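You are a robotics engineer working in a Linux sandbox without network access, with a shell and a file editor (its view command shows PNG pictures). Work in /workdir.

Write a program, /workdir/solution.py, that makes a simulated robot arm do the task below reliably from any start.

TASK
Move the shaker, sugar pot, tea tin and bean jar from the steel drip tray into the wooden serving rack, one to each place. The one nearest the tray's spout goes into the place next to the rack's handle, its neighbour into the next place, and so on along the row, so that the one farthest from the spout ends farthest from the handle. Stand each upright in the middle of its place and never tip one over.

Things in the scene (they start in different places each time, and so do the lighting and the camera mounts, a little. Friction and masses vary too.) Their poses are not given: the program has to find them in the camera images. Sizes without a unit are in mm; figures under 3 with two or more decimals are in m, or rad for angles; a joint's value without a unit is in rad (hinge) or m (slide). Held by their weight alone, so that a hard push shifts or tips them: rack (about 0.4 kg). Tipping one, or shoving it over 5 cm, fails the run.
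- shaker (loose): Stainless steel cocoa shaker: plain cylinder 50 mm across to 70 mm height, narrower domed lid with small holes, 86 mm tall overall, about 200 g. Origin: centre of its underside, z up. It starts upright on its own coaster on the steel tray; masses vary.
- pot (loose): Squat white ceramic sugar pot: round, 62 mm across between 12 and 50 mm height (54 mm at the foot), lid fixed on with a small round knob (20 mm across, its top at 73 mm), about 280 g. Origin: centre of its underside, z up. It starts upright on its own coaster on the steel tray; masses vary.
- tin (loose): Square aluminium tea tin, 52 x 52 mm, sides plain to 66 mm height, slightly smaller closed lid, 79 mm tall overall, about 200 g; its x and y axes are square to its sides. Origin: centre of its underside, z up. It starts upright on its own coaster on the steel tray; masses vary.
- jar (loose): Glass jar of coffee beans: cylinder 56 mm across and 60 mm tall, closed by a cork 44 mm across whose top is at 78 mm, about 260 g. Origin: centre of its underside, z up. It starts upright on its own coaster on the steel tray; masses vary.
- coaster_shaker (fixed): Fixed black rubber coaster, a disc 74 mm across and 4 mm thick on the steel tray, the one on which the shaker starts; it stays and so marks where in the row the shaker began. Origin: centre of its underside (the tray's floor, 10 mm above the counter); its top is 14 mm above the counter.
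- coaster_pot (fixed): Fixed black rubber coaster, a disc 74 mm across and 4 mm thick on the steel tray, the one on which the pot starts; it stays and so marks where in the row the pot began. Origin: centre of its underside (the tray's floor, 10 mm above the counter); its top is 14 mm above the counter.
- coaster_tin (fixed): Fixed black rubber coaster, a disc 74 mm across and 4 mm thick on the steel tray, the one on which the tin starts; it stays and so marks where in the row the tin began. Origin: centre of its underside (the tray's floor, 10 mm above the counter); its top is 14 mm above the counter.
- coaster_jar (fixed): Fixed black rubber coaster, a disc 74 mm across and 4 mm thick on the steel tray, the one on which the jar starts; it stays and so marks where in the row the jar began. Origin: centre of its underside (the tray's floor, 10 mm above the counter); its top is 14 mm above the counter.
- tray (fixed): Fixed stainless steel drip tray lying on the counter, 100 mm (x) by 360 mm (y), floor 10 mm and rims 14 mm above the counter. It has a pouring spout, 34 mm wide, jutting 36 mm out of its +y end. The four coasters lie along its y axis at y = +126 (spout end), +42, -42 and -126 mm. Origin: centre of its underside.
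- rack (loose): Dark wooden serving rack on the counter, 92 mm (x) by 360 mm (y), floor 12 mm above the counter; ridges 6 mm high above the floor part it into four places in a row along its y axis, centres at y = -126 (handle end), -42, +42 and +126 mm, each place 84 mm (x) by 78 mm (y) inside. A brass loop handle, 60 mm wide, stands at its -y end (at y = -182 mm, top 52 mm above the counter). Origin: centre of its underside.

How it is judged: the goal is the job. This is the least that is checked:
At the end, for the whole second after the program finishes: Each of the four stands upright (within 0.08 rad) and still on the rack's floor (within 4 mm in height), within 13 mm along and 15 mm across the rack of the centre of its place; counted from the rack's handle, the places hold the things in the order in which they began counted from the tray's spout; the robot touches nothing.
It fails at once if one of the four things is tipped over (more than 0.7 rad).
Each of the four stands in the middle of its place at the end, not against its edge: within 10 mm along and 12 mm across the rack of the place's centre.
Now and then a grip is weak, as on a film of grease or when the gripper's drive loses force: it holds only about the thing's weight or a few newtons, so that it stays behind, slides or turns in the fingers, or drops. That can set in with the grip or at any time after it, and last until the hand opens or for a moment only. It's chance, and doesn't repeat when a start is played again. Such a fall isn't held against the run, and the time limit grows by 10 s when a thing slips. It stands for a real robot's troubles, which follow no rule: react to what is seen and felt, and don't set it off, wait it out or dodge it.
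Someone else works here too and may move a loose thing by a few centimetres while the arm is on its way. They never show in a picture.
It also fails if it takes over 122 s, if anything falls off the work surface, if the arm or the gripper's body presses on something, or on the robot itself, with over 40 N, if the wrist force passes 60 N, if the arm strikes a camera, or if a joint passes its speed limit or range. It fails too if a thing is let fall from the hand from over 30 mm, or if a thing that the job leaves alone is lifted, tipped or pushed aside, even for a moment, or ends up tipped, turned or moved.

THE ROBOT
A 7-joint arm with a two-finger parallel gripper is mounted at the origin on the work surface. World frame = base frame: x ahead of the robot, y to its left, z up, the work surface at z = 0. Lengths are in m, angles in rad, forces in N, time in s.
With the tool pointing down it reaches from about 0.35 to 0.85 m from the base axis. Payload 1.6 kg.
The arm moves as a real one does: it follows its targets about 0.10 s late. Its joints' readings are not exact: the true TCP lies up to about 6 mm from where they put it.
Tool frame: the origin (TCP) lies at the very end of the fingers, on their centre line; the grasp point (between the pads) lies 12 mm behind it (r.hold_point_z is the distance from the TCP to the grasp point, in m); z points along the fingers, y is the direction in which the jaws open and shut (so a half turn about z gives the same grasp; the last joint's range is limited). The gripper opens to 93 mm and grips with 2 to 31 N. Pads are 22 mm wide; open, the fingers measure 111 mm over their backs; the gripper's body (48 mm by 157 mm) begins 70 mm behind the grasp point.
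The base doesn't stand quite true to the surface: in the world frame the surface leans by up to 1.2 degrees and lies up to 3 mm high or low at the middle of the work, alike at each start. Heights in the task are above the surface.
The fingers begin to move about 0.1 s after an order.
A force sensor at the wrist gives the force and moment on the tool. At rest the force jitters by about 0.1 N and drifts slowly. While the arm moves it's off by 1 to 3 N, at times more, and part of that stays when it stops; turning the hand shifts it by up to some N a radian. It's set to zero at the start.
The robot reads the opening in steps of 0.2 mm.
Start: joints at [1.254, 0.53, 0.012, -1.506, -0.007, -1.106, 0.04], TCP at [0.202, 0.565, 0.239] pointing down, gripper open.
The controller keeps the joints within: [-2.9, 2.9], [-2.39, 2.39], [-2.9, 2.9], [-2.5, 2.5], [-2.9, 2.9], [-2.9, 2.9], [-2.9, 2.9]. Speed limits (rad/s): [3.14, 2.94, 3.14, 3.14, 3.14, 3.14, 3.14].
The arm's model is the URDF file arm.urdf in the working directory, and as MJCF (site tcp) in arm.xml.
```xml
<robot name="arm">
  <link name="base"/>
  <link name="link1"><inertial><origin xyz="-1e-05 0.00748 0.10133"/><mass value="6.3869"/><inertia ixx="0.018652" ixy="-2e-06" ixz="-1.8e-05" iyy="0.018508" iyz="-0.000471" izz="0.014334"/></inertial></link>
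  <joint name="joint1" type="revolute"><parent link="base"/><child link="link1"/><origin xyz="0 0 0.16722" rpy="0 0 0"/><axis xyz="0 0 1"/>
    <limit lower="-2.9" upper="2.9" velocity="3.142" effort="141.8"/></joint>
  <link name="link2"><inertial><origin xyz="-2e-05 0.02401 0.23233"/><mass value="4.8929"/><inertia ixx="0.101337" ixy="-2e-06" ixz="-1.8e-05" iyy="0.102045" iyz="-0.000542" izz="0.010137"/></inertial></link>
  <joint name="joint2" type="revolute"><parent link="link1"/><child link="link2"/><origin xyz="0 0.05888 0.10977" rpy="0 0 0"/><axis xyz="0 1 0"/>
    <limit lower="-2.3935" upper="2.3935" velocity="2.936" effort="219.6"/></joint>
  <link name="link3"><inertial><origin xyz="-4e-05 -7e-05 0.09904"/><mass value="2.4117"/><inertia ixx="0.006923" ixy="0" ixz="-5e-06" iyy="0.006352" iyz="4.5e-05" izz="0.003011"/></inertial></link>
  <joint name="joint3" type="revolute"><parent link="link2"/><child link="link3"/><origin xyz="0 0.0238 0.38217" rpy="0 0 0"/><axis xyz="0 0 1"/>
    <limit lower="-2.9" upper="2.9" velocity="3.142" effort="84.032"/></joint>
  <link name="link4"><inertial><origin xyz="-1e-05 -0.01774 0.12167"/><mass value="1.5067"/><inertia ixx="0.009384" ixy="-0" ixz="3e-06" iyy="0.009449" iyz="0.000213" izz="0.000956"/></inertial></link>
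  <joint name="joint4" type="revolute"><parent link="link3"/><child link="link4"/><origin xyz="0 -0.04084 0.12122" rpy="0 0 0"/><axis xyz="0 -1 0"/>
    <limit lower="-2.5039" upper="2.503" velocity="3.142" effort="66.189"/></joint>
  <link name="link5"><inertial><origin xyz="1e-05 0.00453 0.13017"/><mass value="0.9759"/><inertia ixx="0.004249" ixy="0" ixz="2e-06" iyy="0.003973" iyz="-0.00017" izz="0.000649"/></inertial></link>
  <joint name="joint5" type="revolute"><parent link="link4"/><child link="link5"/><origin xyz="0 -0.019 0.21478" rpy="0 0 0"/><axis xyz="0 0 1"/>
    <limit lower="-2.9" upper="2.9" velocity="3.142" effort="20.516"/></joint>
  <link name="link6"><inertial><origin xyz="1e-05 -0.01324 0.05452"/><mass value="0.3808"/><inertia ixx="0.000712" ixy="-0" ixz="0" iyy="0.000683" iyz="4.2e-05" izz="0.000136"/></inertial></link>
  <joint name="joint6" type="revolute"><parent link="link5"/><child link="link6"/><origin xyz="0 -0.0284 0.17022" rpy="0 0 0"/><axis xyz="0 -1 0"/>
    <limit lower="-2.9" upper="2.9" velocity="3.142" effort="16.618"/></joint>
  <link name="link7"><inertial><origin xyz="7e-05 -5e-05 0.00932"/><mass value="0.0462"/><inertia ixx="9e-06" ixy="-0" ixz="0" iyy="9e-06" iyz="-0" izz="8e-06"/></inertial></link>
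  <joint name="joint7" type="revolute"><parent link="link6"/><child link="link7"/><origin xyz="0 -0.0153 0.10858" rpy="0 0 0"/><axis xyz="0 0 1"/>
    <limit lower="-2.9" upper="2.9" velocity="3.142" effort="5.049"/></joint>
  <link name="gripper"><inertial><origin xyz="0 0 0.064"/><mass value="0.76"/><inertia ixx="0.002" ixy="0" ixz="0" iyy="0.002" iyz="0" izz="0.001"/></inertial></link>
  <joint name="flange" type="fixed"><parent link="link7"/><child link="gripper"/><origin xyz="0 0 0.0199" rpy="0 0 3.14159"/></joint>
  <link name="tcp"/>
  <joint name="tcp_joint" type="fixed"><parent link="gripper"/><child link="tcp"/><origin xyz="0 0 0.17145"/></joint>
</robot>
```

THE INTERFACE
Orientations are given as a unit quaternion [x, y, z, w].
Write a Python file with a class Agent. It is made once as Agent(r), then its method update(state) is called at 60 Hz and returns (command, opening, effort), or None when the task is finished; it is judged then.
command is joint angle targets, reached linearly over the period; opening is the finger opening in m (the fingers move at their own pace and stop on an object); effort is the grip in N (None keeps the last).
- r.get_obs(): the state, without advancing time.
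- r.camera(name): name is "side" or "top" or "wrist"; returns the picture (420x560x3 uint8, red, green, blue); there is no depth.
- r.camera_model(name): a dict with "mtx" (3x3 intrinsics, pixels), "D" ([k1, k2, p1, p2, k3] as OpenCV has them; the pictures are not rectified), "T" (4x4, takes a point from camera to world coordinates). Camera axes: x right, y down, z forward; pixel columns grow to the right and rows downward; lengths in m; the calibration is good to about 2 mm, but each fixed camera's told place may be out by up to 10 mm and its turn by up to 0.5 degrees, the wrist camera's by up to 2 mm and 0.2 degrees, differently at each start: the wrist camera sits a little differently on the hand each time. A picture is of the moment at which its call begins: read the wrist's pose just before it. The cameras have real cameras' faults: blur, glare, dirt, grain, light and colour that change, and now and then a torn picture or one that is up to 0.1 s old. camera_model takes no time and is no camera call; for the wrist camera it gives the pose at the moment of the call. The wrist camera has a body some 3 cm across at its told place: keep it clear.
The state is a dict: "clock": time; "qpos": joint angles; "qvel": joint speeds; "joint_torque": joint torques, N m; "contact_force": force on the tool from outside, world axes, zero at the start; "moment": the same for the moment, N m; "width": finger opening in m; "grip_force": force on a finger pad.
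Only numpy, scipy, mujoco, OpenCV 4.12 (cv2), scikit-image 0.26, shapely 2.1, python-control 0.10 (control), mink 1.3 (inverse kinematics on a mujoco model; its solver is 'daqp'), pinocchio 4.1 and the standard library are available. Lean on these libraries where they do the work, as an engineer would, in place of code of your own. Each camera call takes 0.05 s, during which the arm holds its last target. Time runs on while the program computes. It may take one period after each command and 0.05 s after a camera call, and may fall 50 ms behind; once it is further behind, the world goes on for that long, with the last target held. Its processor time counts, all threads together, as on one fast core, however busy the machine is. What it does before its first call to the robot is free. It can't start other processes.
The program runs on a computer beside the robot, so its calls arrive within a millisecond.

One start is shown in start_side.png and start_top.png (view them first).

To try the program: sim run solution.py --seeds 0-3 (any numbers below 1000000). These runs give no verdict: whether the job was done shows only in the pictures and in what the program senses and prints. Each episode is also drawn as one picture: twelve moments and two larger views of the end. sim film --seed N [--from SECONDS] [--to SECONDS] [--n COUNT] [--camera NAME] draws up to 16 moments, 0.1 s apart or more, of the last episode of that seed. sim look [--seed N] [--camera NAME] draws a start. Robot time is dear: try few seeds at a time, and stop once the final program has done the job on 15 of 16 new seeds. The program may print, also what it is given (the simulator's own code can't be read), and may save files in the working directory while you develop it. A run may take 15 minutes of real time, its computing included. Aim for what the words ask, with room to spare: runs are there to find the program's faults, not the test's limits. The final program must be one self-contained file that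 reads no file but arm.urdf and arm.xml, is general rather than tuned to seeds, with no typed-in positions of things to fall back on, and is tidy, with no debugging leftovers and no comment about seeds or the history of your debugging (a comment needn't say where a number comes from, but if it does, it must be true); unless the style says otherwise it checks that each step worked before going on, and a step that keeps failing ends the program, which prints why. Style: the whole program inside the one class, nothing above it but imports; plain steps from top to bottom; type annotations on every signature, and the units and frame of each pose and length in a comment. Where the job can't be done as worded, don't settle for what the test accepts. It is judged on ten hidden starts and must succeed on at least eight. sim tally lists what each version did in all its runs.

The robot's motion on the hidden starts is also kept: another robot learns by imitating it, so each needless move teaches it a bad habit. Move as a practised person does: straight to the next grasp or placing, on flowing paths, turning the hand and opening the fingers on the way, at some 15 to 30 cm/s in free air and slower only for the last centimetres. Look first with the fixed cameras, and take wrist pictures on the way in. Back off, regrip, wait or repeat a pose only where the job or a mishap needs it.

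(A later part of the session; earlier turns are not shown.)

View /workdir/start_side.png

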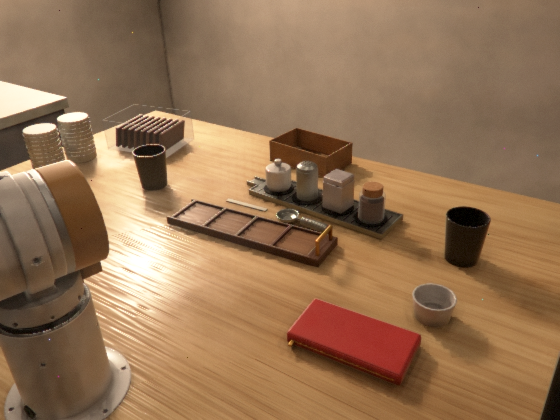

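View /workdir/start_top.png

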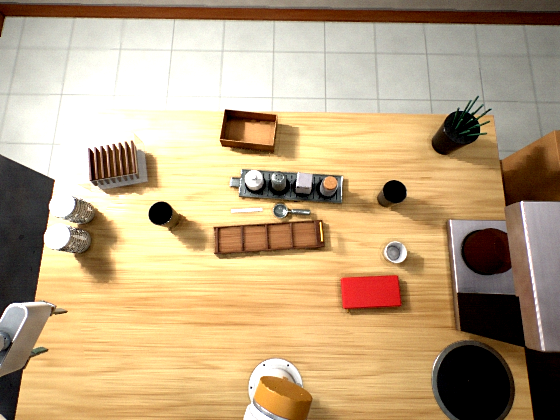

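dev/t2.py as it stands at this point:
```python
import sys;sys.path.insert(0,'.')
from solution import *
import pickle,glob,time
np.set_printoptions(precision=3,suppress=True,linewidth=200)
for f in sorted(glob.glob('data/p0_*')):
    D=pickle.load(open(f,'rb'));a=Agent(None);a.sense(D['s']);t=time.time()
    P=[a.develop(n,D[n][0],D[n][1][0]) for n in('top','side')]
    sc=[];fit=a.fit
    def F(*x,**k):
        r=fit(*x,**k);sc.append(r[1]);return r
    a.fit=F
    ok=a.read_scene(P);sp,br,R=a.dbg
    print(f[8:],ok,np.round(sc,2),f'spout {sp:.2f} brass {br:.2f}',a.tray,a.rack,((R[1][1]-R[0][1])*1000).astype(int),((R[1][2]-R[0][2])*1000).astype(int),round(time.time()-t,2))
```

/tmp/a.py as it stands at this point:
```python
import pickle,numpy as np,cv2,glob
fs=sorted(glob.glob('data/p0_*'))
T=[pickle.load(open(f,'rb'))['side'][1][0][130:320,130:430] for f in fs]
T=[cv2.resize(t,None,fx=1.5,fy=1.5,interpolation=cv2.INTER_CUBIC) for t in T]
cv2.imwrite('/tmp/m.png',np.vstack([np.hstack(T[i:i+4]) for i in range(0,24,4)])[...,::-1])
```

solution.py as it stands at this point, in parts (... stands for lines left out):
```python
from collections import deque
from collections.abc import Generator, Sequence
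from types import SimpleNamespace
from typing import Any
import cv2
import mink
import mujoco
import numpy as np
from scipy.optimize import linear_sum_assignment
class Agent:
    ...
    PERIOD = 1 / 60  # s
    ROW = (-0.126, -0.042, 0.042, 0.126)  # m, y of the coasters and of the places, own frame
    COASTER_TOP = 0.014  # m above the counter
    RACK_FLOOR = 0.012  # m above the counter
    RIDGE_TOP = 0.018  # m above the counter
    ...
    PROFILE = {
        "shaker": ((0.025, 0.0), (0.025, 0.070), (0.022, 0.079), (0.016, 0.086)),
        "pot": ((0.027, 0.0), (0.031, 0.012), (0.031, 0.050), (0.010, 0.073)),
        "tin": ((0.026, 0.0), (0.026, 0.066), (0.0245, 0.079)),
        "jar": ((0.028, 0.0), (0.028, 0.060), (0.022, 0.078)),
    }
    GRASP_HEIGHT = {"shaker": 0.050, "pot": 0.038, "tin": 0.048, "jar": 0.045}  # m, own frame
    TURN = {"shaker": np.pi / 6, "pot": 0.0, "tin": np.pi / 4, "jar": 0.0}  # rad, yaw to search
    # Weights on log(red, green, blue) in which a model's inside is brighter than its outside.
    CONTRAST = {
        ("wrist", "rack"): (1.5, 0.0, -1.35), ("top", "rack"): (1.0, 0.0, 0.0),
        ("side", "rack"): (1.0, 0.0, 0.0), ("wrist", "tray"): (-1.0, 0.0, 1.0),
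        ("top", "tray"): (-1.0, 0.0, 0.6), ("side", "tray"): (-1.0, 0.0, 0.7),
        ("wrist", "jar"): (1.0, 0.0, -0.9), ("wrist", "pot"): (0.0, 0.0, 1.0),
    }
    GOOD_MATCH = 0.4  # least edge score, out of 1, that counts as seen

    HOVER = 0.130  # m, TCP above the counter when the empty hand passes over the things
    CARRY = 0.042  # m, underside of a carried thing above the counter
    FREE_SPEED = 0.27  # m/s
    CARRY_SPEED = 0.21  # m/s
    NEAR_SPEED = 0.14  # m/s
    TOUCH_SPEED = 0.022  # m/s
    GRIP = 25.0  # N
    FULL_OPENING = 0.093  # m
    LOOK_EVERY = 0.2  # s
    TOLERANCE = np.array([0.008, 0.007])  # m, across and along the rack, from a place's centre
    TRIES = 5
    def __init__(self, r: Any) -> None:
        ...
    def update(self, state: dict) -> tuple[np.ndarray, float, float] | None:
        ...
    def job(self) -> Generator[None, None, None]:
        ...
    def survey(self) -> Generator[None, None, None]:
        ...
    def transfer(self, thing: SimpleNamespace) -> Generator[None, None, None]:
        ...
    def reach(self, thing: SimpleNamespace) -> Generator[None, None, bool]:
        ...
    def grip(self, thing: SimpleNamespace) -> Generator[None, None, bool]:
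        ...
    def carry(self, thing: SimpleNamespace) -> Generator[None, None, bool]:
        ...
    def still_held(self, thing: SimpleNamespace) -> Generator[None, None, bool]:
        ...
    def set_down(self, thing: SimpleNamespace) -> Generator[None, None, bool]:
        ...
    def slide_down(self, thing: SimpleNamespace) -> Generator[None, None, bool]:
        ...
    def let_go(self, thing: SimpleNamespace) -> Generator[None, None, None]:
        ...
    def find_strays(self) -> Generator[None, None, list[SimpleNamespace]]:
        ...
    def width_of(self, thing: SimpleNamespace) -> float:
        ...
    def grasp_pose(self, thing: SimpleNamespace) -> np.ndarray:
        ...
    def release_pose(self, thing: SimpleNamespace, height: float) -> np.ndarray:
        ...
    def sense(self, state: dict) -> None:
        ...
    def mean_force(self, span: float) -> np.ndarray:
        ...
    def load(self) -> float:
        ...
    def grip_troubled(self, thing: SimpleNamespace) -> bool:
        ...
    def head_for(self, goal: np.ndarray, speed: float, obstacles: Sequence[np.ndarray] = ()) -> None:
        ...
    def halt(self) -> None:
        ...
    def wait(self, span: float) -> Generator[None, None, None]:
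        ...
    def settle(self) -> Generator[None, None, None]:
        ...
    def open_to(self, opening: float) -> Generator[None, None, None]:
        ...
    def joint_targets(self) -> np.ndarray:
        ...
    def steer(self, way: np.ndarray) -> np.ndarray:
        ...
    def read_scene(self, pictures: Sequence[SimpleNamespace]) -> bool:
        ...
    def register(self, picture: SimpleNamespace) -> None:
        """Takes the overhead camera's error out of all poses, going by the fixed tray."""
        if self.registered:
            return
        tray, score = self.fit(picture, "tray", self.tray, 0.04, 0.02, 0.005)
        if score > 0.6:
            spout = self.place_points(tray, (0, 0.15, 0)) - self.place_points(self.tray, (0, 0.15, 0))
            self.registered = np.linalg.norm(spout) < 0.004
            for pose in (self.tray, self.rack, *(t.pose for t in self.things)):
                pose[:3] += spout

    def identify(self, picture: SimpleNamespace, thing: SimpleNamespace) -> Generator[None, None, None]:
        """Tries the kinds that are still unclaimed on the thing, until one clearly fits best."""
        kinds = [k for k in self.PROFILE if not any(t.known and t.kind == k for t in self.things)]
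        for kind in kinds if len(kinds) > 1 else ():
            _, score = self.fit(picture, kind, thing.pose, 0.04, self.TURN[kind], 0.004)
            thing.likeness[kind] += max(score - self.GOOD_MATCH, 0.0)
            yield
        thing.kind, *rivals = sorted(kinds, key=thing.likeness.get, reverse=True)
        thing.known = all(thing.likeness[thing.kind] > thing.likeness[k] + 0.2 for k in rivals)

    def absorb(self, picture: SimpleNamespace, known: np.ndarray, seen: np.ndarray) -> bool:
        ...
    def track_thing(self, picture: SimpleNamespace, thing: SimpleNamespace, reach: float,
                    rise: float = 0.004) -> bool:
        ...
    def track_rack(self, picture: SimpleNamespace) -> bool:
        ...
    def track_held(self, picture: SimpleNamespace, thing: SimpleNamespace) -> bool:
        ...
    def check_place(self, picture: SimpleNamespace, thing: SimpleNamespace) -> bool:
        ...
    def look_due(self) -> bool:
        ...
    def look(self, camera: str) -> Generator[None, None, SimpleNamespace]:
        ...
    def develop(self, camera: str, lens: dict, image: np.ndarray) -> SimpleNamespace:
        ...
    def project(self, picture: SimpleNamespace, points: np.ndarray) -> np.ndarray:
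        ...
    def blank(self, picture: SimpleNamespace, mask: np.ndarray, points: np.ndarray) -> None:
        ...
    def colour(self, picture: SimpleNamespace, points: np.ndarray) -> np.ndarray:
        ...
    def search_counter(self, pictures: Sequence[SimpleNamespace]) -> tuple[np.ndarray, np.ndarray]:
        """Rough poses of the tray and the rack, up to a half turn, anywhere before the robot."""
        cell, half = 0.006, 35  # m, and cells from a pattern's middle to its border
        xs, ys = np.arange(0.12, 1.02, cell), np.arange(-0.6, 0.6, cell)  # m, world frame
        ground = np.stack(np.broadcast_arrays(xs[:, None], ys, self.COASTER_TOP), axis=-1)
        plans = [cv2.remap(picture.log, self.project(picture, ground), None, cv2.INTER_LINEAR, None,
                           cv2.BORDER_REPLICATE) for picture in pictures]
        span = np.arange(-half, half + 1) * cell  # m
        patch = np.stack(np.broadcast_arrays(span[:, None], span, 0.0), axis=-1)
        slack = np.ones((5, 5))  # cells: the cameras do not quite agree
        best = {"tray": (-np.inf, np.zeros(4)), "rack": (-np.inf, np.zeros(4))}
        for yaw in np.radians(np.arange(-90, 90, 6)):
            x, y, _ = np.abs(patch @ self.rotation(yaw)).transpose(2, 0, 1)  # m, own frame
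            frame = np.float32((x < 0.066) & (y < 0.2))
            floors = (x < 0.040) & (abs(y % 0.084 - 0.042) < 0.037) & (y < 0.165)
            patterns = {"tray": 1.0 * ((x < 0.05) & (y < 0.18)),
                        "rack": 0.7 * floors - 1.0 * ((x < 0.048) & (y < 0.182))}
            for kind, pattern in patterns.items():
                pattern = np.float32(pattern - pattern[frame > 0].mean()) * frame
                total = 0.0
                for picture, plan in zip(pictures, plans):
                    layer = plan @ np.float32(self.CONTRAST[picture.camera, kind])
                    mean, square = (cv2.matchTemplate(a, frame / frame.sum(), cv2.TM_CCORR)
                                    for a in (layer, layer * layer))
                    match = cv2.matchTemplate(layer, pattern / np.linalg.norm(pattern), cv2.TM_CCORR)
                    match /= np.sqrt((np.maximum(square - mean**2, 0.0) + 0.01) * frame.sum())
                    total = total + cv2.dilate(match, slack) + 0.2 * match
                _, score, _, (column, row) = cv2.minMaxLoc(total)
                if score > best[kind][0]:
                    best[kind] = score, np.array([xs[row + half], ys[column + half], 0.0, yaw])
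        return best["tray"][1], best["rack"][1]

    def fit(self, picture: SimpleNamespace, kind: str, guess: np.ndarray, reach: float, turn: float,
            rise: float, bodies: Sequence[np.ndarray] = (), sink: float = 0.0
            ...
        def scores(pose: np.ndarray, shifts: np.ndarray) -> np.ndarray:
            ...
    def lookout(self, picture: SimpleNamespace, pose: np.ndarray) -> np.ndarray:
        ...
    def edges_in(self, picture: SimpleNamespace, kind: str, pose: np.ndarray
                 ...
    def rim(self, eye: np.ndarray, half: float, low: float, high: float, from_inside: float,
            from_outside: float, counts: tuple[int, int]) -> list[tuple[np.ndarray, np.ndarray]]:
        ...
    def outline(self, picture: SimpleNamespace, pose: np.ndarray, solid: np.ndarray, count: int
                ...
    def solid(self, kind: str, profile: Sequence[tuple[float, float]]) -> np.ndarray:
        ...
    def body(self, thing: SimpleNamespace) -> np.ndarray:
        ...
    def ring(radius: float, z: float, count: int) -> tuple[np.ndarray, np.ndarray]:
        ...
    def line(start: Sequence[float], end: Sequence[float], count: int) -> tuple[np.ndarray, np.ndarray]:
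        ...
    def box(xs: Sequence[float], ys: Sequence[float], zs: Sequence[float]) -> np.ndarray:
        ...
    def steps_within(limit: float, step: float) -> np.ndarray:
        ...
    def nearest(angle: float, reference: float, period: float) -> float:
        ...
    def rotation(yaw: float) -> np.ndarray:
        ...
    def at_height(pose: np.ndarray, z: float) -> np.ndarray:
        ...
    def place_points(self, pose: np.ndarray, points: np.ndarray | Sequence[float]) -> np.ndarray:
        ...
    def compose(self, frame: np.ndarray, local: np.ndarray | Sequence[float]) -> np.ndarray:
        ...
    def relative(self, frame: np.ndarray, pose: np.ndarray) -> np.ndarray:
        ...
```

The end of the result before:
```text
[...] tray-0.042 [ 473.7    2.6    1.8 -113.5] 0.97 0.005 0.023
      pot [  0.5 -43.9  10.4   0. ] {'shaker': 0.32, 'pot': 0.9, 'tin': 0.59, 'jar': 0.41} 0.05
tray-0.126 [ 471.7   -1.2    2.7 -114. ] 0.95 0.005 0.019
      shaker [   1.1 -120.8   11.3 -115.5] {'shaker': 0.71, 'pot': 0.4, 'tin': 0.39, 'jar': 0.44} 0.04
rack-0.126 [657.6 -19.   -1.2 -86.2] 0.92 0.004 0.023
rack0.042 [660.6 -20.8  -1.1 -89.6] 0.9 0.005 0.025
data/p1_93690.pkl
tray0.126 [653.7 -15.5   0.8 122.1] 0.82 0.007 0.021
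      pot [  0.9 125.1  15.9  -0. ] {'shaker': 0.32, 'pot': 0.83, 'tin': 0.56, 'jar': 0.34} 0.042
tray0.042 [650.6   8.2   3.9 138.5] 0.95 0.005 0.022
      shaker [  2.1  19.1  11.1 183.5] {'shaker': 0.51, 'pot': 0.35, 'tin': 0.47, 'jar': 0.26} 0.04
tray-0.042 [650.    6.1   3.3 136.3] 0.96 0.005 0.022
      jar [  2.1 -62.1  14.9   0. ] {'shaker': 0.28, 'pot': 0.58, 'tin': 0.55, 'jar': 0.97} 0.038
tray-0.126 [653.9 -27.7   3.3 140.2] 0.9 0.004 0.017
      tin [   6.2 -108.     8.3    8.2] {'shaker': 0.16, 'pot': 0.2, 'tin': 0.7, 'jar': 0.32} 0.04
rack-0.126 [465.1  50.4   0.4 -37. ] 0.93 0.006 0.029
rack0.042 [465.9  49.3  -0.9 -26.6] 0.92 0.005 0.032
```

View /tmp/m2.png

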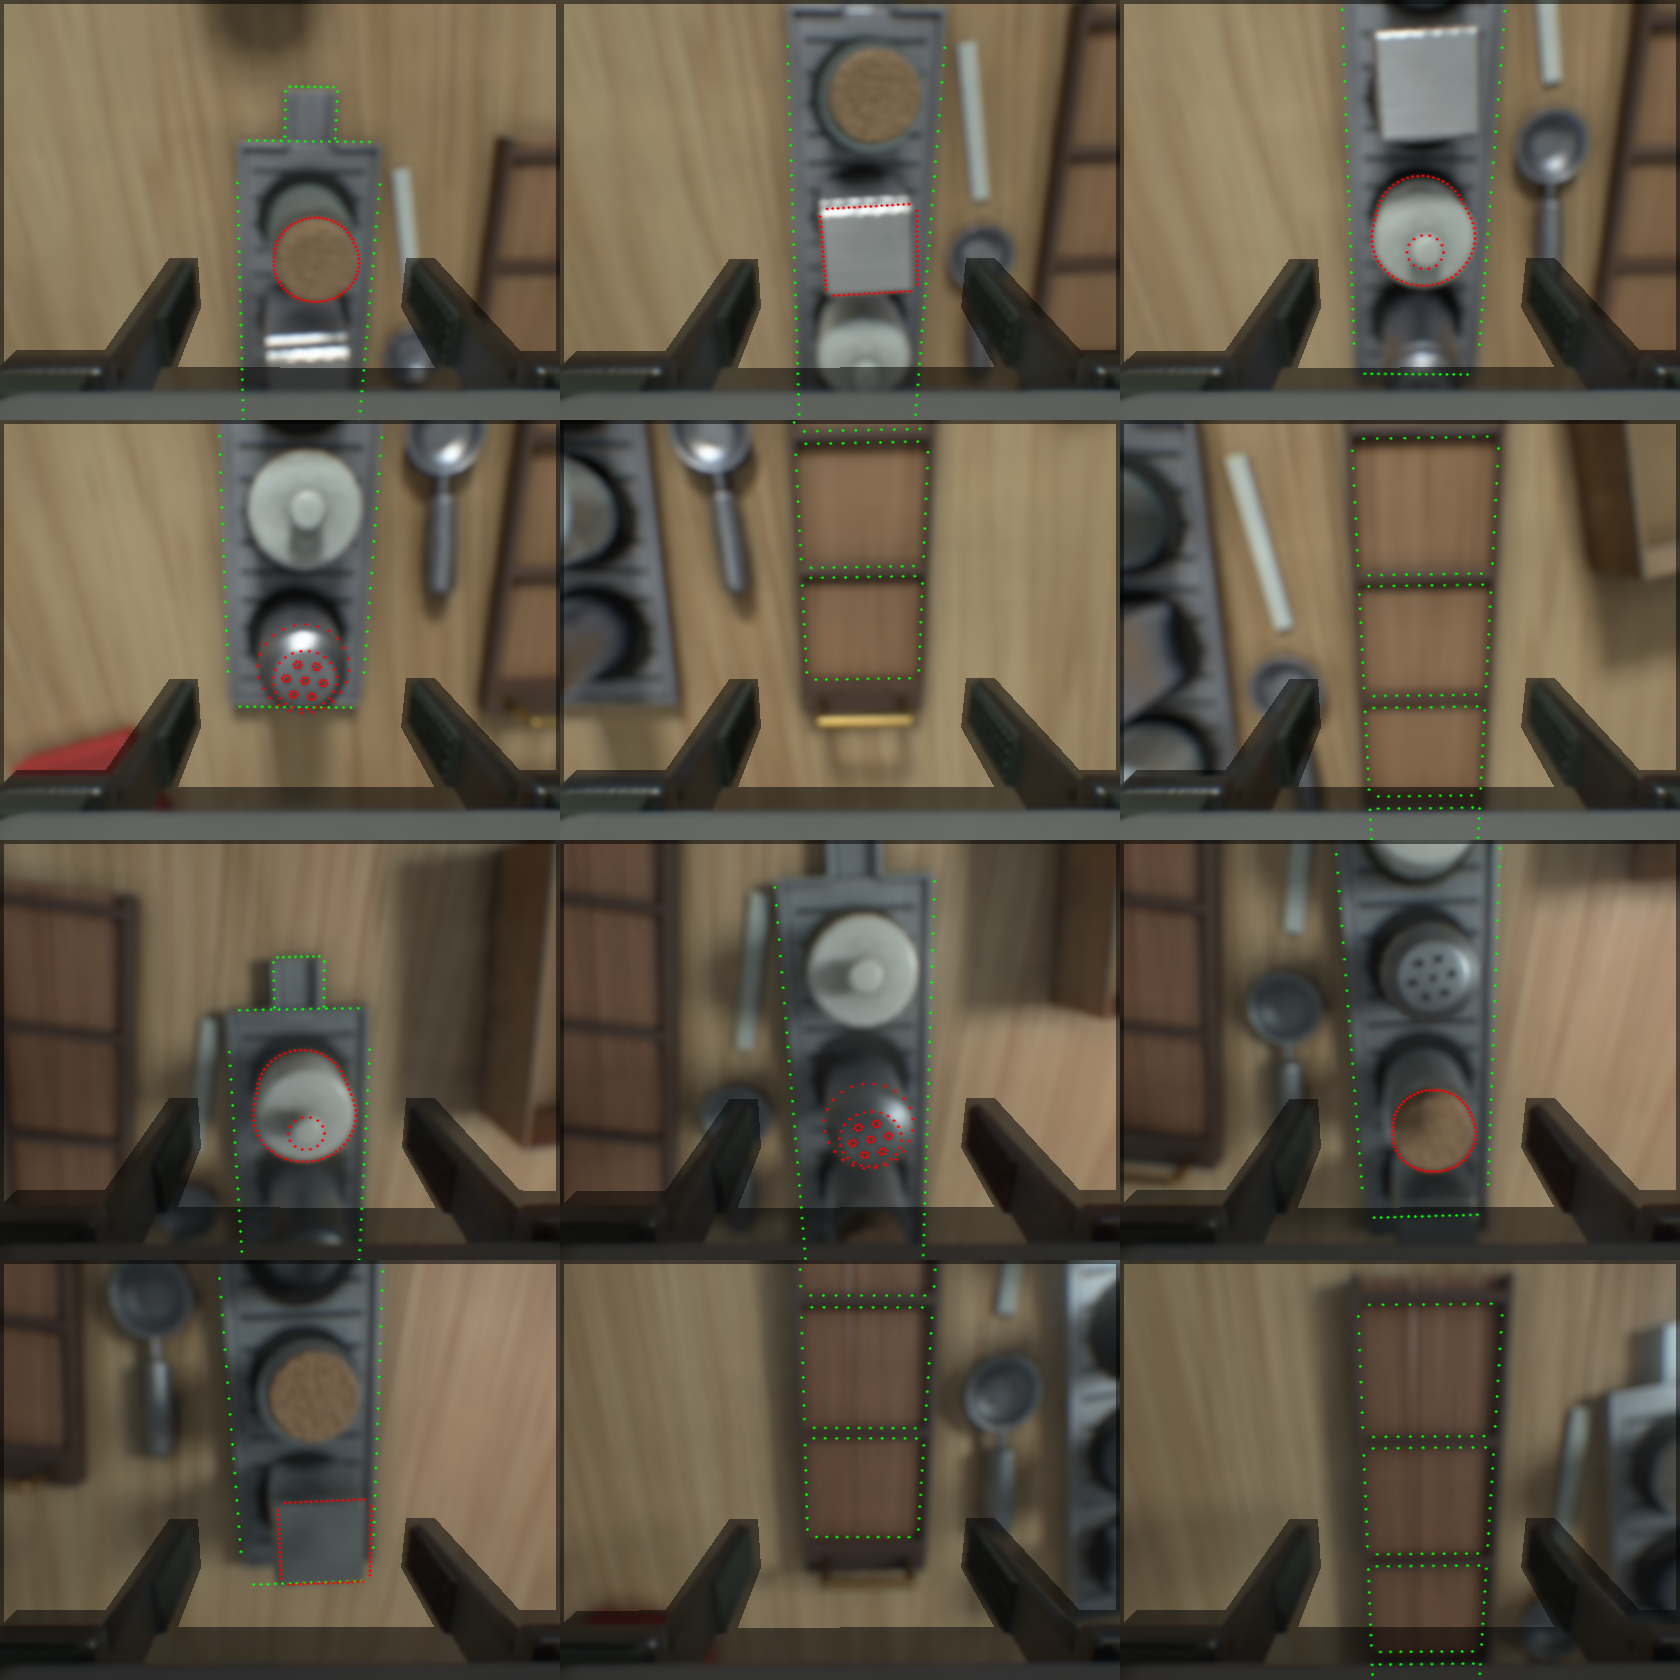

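```bash
cd /workdir; cat > /tmp/lib.py <<'E'
s=open('/workdir/solution.py').read()
def between(a,b,new):
    global s
    i=s.index(a);j=s.index(b,i);s=s[:i]+new+s[j:]
def rep(a,b):
    global s
    assert s.count(a)==1,(s.count(a),a)
    s=s.replace(a,b)
def save(): open('/workdir/solution.py','w').write(s)
E
cat > /tmp/ed.py <<'E'
from lib import *
rep('''        span = np.arange(-half, half + 1) * cell  # m
''','''        layers = {kind: [plan @ np.float32(self.CONTRAST[picture.camera, kind])
                         for picture, plan in zip(pictures, plans)] for kind in ("tray", "rack")}
        layers["rack"] = [cv2.GaussianBlur(cv2.morphologyEx(layer, cv2.MORPH_BLACKHAT, np.ones((5, 5))),
                                           (0, 0), 0.8) for layer in layers["rack"]]  # thin dark lines
        span = np.arange(-half, half + 1) * cell  # m
''')
rep('''"rack": 0.7 * floors - 1.0 * ((x < 0.048) & (y < 0.182))}''','''"rack": 1.0 * ((x < 0.050) & (y < 0.182) & ~floors)}''')
rep("(x < 0.040) & (abs(y % 0.084 - 0.042) < 0.037) & (y < 0.165)","(x < 0.038) & (abs(y % 0.084 - 0.042) < 0.036) & (y < 0.165)")
rep('''                for picture, plan in zip(pictures, plans):
                    layer = plan @ np.float32(self.CONTRAST[picture.camera, kind])
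''','''                for layer in layers[kind]:
''')
rep("0.0) + 0.01) * frame.sum())","0.0) + 0.003) * frame.sum())")
rep("                _, score, _, (column, row) = cv2.minMaxLoc(total)\n","                _, score, _, (column, row) = cv2.minMaxLoc(total)\n                self.__dict__.setdefault('TOT',{}).setdefault(kind,[]).append(total)\n")
between('        tray, score = self.fit(picture, "tray", self.tray','    def identify','''        tray, score = self.fit(picture, "tray", self.tray, 0.04, 0.1, 0.005)
        if score > 0.7:
            spout = (0.0, 0.15, 0.0)  # m, tray's own frame: the part that is in the picture
            error = self.place_points(tray, spout) - self.place_points(self.tray, spout)  # m, world
            self.registered = np.linalg.norm(error) < 0.004
            self.rack[:3] += error
            for thing in self.things:
                if not thing.known:
                    thing.pose = self.compose(tray, self.relative(self.tray, thing.pose))
            self.tray = tray

''')
rep('''            thing.likeness[kind] += max(score - self.GOOD_MATCH, 0.0)''','''            poor, good = self.SCORES[kind]
            thing.likeness[kind] += max(score - poor, 0.0) / (good - poor)''')
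rep("thing.likeness[k] + 0.2 for","thing.likeness[k] + 0.5 for")
rep('''    GOOD_MATCH = 0.4  #''','''    # Usual edge scores of each model in a wrist picture: on the wrong thing, on the right thing.
    SCORES = {"shaker": (0.28, 0.65), "pot": (0.5, 0.85), "tin": (0.48, 0.72), "jar": (0.4, 0.9)}
    GOOD_MATCH = 0.4  #''')
save()
E
python /tmp/ed.py
cat >> dev/t2.py <<'E'
    for k,T in a.TOT.items():
        T=np.max(T,0);i,j=np.unravel_index(T.argmax(),T.shape);b=T.max();T[max(i-8,0):i+9,max(j-9,0):j+10]=0;print('     ',k,round(float(b),2),round(float(T.max()),2),end='')
    print()
E
python dev/t2.py | cut -c1-150; sed -i '/TOT/d' solution.py; sed -i '/TOT/,$d' dev/t2.py
```

```text
0.pkl True [0.9  0.93 0.59 0.86] spout 0.97 brass 0.78 [ 0.674 -0.054  0.     0.058] [ 0.48   0.055 -0.     0.128] [14 15  0  4] [ 2 11  0  3] 0.24
      tray 1.55 1.22      rack 1.42 1.18
1.pkl True [0.83 0.89 0.45 0.83] spout 0.36 brass 0.62 [ 0.65   0.006 -0.     0.137] [ 0.46   0.068 -0.    -0.03 ] [  2 -25   0  -5] [  0 -28   0   9]
      tray 1.27 1.0      rack 1.38 1.15
2.pkl True [0.9  0.82 0.49 0.78] spout 0.72 brass 0.84 [ 0.479 -0.027  0.    -0.151] [ 0.672  0.048 -0.     0.064] [-4  1  0  1] [-25 -10   0   7] 0.2
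      tray 1.41 1.12      rack 1.13 0.95
20951.pkl True [0.49 0.85 0.43 0.86] spout 0.27 brass 0.98 [ 0.67   0.012  0.    -0.131] [ 0.469  0.029 -0.     0.026] [ 14  -1   0 -29] [ 1  9  0 -1]
      tray 1.26 1.0      rack 1.22 0.98
3.pkl True [0.93 0.65 0.53 0.87] spout 0.69 brass 0.82 [ 0.658 -0.015 -0.     0.024] [ 0.465 -0.042 -0.    -0.106] [ 6 10  0 22] [-3  7  0 18] 0.22
      tray 1.49 1.15      rack 1.48 1.3
44688.pkl True [0.81 0.91 0.46 0.88] spout 0.36 brass 1.02 [ 0.654 -0.013 -0.    -0.067] [ 0.473  0.035 -0.    -0.141] [16  7  0  8] [4 7 0 6] 0.24
      tray 1.36 1.08      rack 1.43 1.19
44902.pkl True [0.85 0.95 0.5  0.89] spout 0.62 brass 1.02 [ 0.658 -0.065  0.    -0.055] [ 0.464 -0.016 -0.     0.103] [24 12  0 18] [15  8  0 15] 0.2
      tray 1.4 1.02      rack 1.34 1.1
45428.pkl True [0.87 0.92 0.42 0.8 ] spout 0.56 brass 0.95 [ 0.659 -0.027  0.    -0.093] [ 0.465  0.058 -0.    -0.117] [ -2 -13   0  33] [-7  5  0 15]
      tray 1.34 1.01      rack 1.56 1.28
45590.pkl True [0.91 0.78 0.54 0.87] spout 0.67 brass 0.72 [ 0.658  0.044 -0.    -0.075] [ 0.472  0.042 -0.     0.105] [ 0 17  0 61] [-4 12  0  6] 0.2
      tray 1.5 1.25      rack 1.38 1.25
5226.pkl True [0.85 0.93 0.54 0.89] spout 0.45 brass 1.11 [0.661 0.015 0.    0.122] [ 0.471 -0.01  -0.     0.08 ] [ 10  -3   0 -37] [-2 -8  0  0] 0.21
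      tray 1.46 1.11      rack 1.42 1.18
5381.pkl True [0.88 0.92 0.55 0.9 ] spout 0.55 brass 1.07 [ 0.66  -0.06   0.     0.016] [ 0.466 -0.015  0.     0.148] [ 4 12  0 87] [ 0  6  0 14] 0.22
      tray 1.43 1.1      rack 1.36 1.19
55843.pkl True [0.87 0.96 0.45 0.8 ] spout 0.49 brass 0.88 [ 0.474  0.042  0.    -0.136] [ 0.661 -0.039 -0.    -0.043] [-3 -1  0 -3] [-12  -8   0   1]
      tray 1.33 1.06      rack 1.17 0.98
56639.pkl True [0.9  0.93 0.5  0.86] spout 0.82 brass 0.88 [ 0.471  0.002 -0.    -0.134] [ 0.653 -0.018 -0.    -0.103] [ 4  1  0 27] [-5 -4  0 13] 0.2
      tray 1.5 1.31      rack 1.61 1.32
57715.pkl True [0.3  0.66 0.5  0.85] spout 0.15 brass 0.74 [ 0.481  0.013 -0.    -0.123] [ 0.665  0.059  0.    -0.098] [11 17  0 32] [20 10  0 11] 0.2
      tray 0.98 0.9      rack 1.08 0.95
57806.pkl True [0.87 0.91 0.48 0.87] spout 0.64 brass 1.04 [ 0.469 -0.04   0.    -0.049] [ 0.663  0.036 -0.     0.105] [ 8 19  0 -4] [13 12  0  8] 0.2
      tray 1.33 1.11      rack 1.51 1.26
58061.pkl True [0.89 0.82 0.55 0.85] spout 1.08 brass 0.66 [ 0.67   0.022  0.    -0.011] [ 0.467 -0.027 -0.    -0.062] [-16  -1   0  13] [-7 -7  0 17]
      tray 1.54 1.22      rack 1.4 1.27
605.pkl True [0.92 0.77 0.56 0.89] spout 0.75 brass 0.89 [0.66  0.054 0.    0.044] [ 0.466 -0.041 -0.     0.106] [13  9  0  0] [ 2  5  0 -1] 0.22
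      tray 1.44 1.18      rack 1.53 1.17
61977.pkl True [0.9  0.94 0.51 0.89] spout 1.00 brass 1.01 [ 0.473 -0.004 -0.     0.106] [ 0.667  0.038 -0.    -0.005] [ 9  2  0 13] [ 0 -2  0  5] 0.2
      tray 1.56 1.19      rack 1.68 1.43
61997.pkl True [0.9  0.94 0.53 0.89] spout 0.83 brass 0.74 [ 0.477 -0.034 -0.    -0.112] [ 0.66  -0.046 -0.     0.099] [-2 17  0 11] [ 0 12  0  1] 0.2
      tray 1.48 1.22      rack 1.66 1.29
67206.pkl True [0.88 0.95 0.53 0.86] spout 0.57 brass 0.44 [ 0.666  0.032  0.    -0.147] [ 0.484 -0.039 -0.     0.095] [-14 -13   0 -11] [-25 -19   0 
      tray 1.32 1.1      rack 1.3 1.08
70047.pkl True [0.91 0.94 0.52 0.88] spout 0.78 brass 0.90 [ 0.473  0.01   0.    -0.125] [ 0.663  0.033 -0.    -0.092] [-17  11   0  21] [-22   1   0 
      tray 1.48 1.26      rack 1.38 1.17
73882.pkl True [0.92 0.82 0.51 0.84] spout 0.65 brass 0.70 [ 0.465 -0.032 -0.    -0.041] [ 0.646 -0.008 -0.     0.036] [18  0  0 21] [ 5 -6  0 14] 0.2
      tray 1.44 1.12      rack 1.41 1.21
76311.pkl True [0.91 0.92 0.48 0.8 ] spout 0.63 brass 1.23 [ 0.471 -0.011  0.     0.101] [ 0.663  0.01  -0.    -0.032] [-5 -1  0 10] [-18  -8   0  11]
      tray 1.46 1.14      rack 1.36 1.14
83790.pkl True [0.61 0.9  0.52 0.91] spout 0.31 brass 0.77 [0.675 0.053 0.    0.08 ] [ 0.485 -0.023 -0.     0.123] [-13   6   0 -12] [-23   0   0   7]
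      tray 1.21 0.87      rack 1.33 1.09
```

```bash
cd /workdir; cat > dev/tail.py <<'E'


import pickle, time as _t
_Base = Agent
class Agent(_Base):
    FAULT = None
    def __init__(self, r):
        super().__init__(r); self.L=[]; self.P=[]; self.FITS=[]; self.EV=[]; self.phase=''
    def develop(self, camera, lens, image):
        p=super().develop(camera,lens,image); p.idx=len(self.P)
        self.P.append((camera,lens,image,self.state,self.phase,p.travel)); return p
    def fit(self, picture, kind, guess, *a, **k):
        p,s=super().fit(picture,kind,guess,*a,**k); self.FITS.append((picture.idx,kind,guess.copy(),p.copy(),s,a,k)); return p,s
    def check_place(self,p,t):
        self.dbg=None; r=super().check_place(p,t); self.EV.append((self.now,'check',t.kind,self.dbg,r)); return r
    def update(self, state):
        t=_t.process_time(); out=super().update(state)
        g=self.steps; names=[]
        while g is not None and g.gi_frame is not None: names.append(g.gi_code.co_name); g=g.gi_yieldfrom
        self.phase='/'.join(n for n in names if n not in('job','transfer','look','wait'))
        self.L.append((state,self.hand.copy(),self.lead.copy(),self.phase,self.tare.copy(),_t.process_time()-t))
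        if out is None:
            k=int(self.P[0][2].astype(int).sum()%100000)
            print('log',k,[ (e[2],None if e[3] is None else np.round(e[3]*1000,1).tolist()) for e in self.EV])
            pickle.dump(dict(L=self.L,P=self.P,F=self.FITS,EV=self.EV),open(f'/workdir/data/r_{k}.pkl','wb'))
        elif self.FAULT: out=self.FAULT(out)
        return out
E
cat > dev/go.sh <<'E'
cd /workdir; cat solution.py dev/tail.py $2 > dev/run.py; sim run dev/run.py --seeds $1 | grep -v '^  printed' | sed 's/peaks (forces.*limit)://'
E
cat > dev/show.py <<'E'
import sys;sys.path.insert(0,'.')
from solution import *
import pickle
import matplotlib; matplotlib.use('agg'); import matplotlib.pyplot as plt
np.set_printoptions(precision=1,suppress=True,linewidth=200)
D=pickle.load(open(f'data/r_{sys.argv[1]}.pkl','rb'));L=D['L']
t0,t1=(float(sys.argv[2]),float(sys.argv[3])) if len(sys.argv)>2 else (0,999)
L=[l for l in L if t0<=l[0]['clock']<=t1]
t=np.array([l[0]['clock'] for l in L]);H=np.array([l[1] for l in L]);F=np.array([l[0]['contact_force']-l[4] for l in L])
f,a=plt.subplots(5,figsize=(18,14))
a[0].plot(t,H[:,2]);a[0].plot(t,[l[2][2] for l in L],lw=.5);a[1].plot(t[1:],np.linalg.norm(np.diff(H[:,:3],axis=0),axis=1)/np.diff(t));a[2].plot(t,F);a[2].set_ylim(-6,10)
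a[3].plot(t,[l[0]['width']*1000 for l in L]);a[3].plot(t,[l[0]['grip_force'] for l in L]);a[4].plot(H[:,1],H[:,0]);a[4].axis('equal')
for i,l in enumerate(L):
    if l[3]!=L[i-1][3]:a[0].text(t[i],.15,l[3],rotation=90,fontsize=8);[x.axvline(t[i],c='k',lw=.3) for x in a[:4]]
for x in a:x.grid()
plt.tight_layout();plt.savefig('/tmp/m.png')
A=Agent(None);tiles=[]
for i,(c,lens,img,st,ph,tr) in enumerate(D['P']):
    if not t0<=st['clock']<=t1:continue
    A.sense(st);pic=A.develop(c,lens,img);im=(np.exp(pic.log)-15).clip(0,255).astype('u1');im[pic.clear==0]//=2
    for idx,k,g,p,s,*_ in D['F']:
        if idx==i:
            print(f"{i} {st['clock']:.2f} {ph:10} {c} {k:6} {s:.2f}",p*1000,'d',(p-g)*1000,'trav',tr*1000, ('hand',A.relative(A.hand,p)*1000) if k not in('rack','tray') else '')
            if s>.4:
                for u in A.edges_in(pic,k,p)[1].clip(-999,999):cv2.circle(im,(int(u[0]*16),int(u[1]*16)),20,(0,255,0) if k in('rack','tray') else (255,0,0),-1,cv2.LINE_AA,4)
    cv2.putText(im,f"{i} {st['clock']:.2f} {ph}",(5,25),0,.8,(255,255,0),2);tiles.append(cv2.resize(im,(400,300),interpolation=cv2.INTER_AREA))
tiles=tiles[:30]
while len(tiles)%5:tiles.append(tiles[0]*0)
cv2.imwrite('/tmp/m1.png',np.vstack([np.hstack(tiles[i:i+5]) for i in range(0,len(tiles),5)])[...,::-1])
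E
sh dev/go.sh 0
```

```text
seed 0: ran (29.81 s, 0.17 s of it while the program computed)
   {'wrist_N': 13.8, 'joint_speed': 0.27}
    Done: shaker, tin, pot, jar from the handle on.
    log 54370 [('shaker', [1.0, 0.4]), ('tin', [1.4, 2.2]), ('pot', [-0.6, 2.8]), ('jar', [-2.2, 4.6]), ('tin', [-1.1, 9.4]), ('tin', [-0.8, 4.0]), ('jar', [-2.2, 6.0])]
seed 0 drawn, picture: /workdir/pics/film_31_0.png
1 run
```

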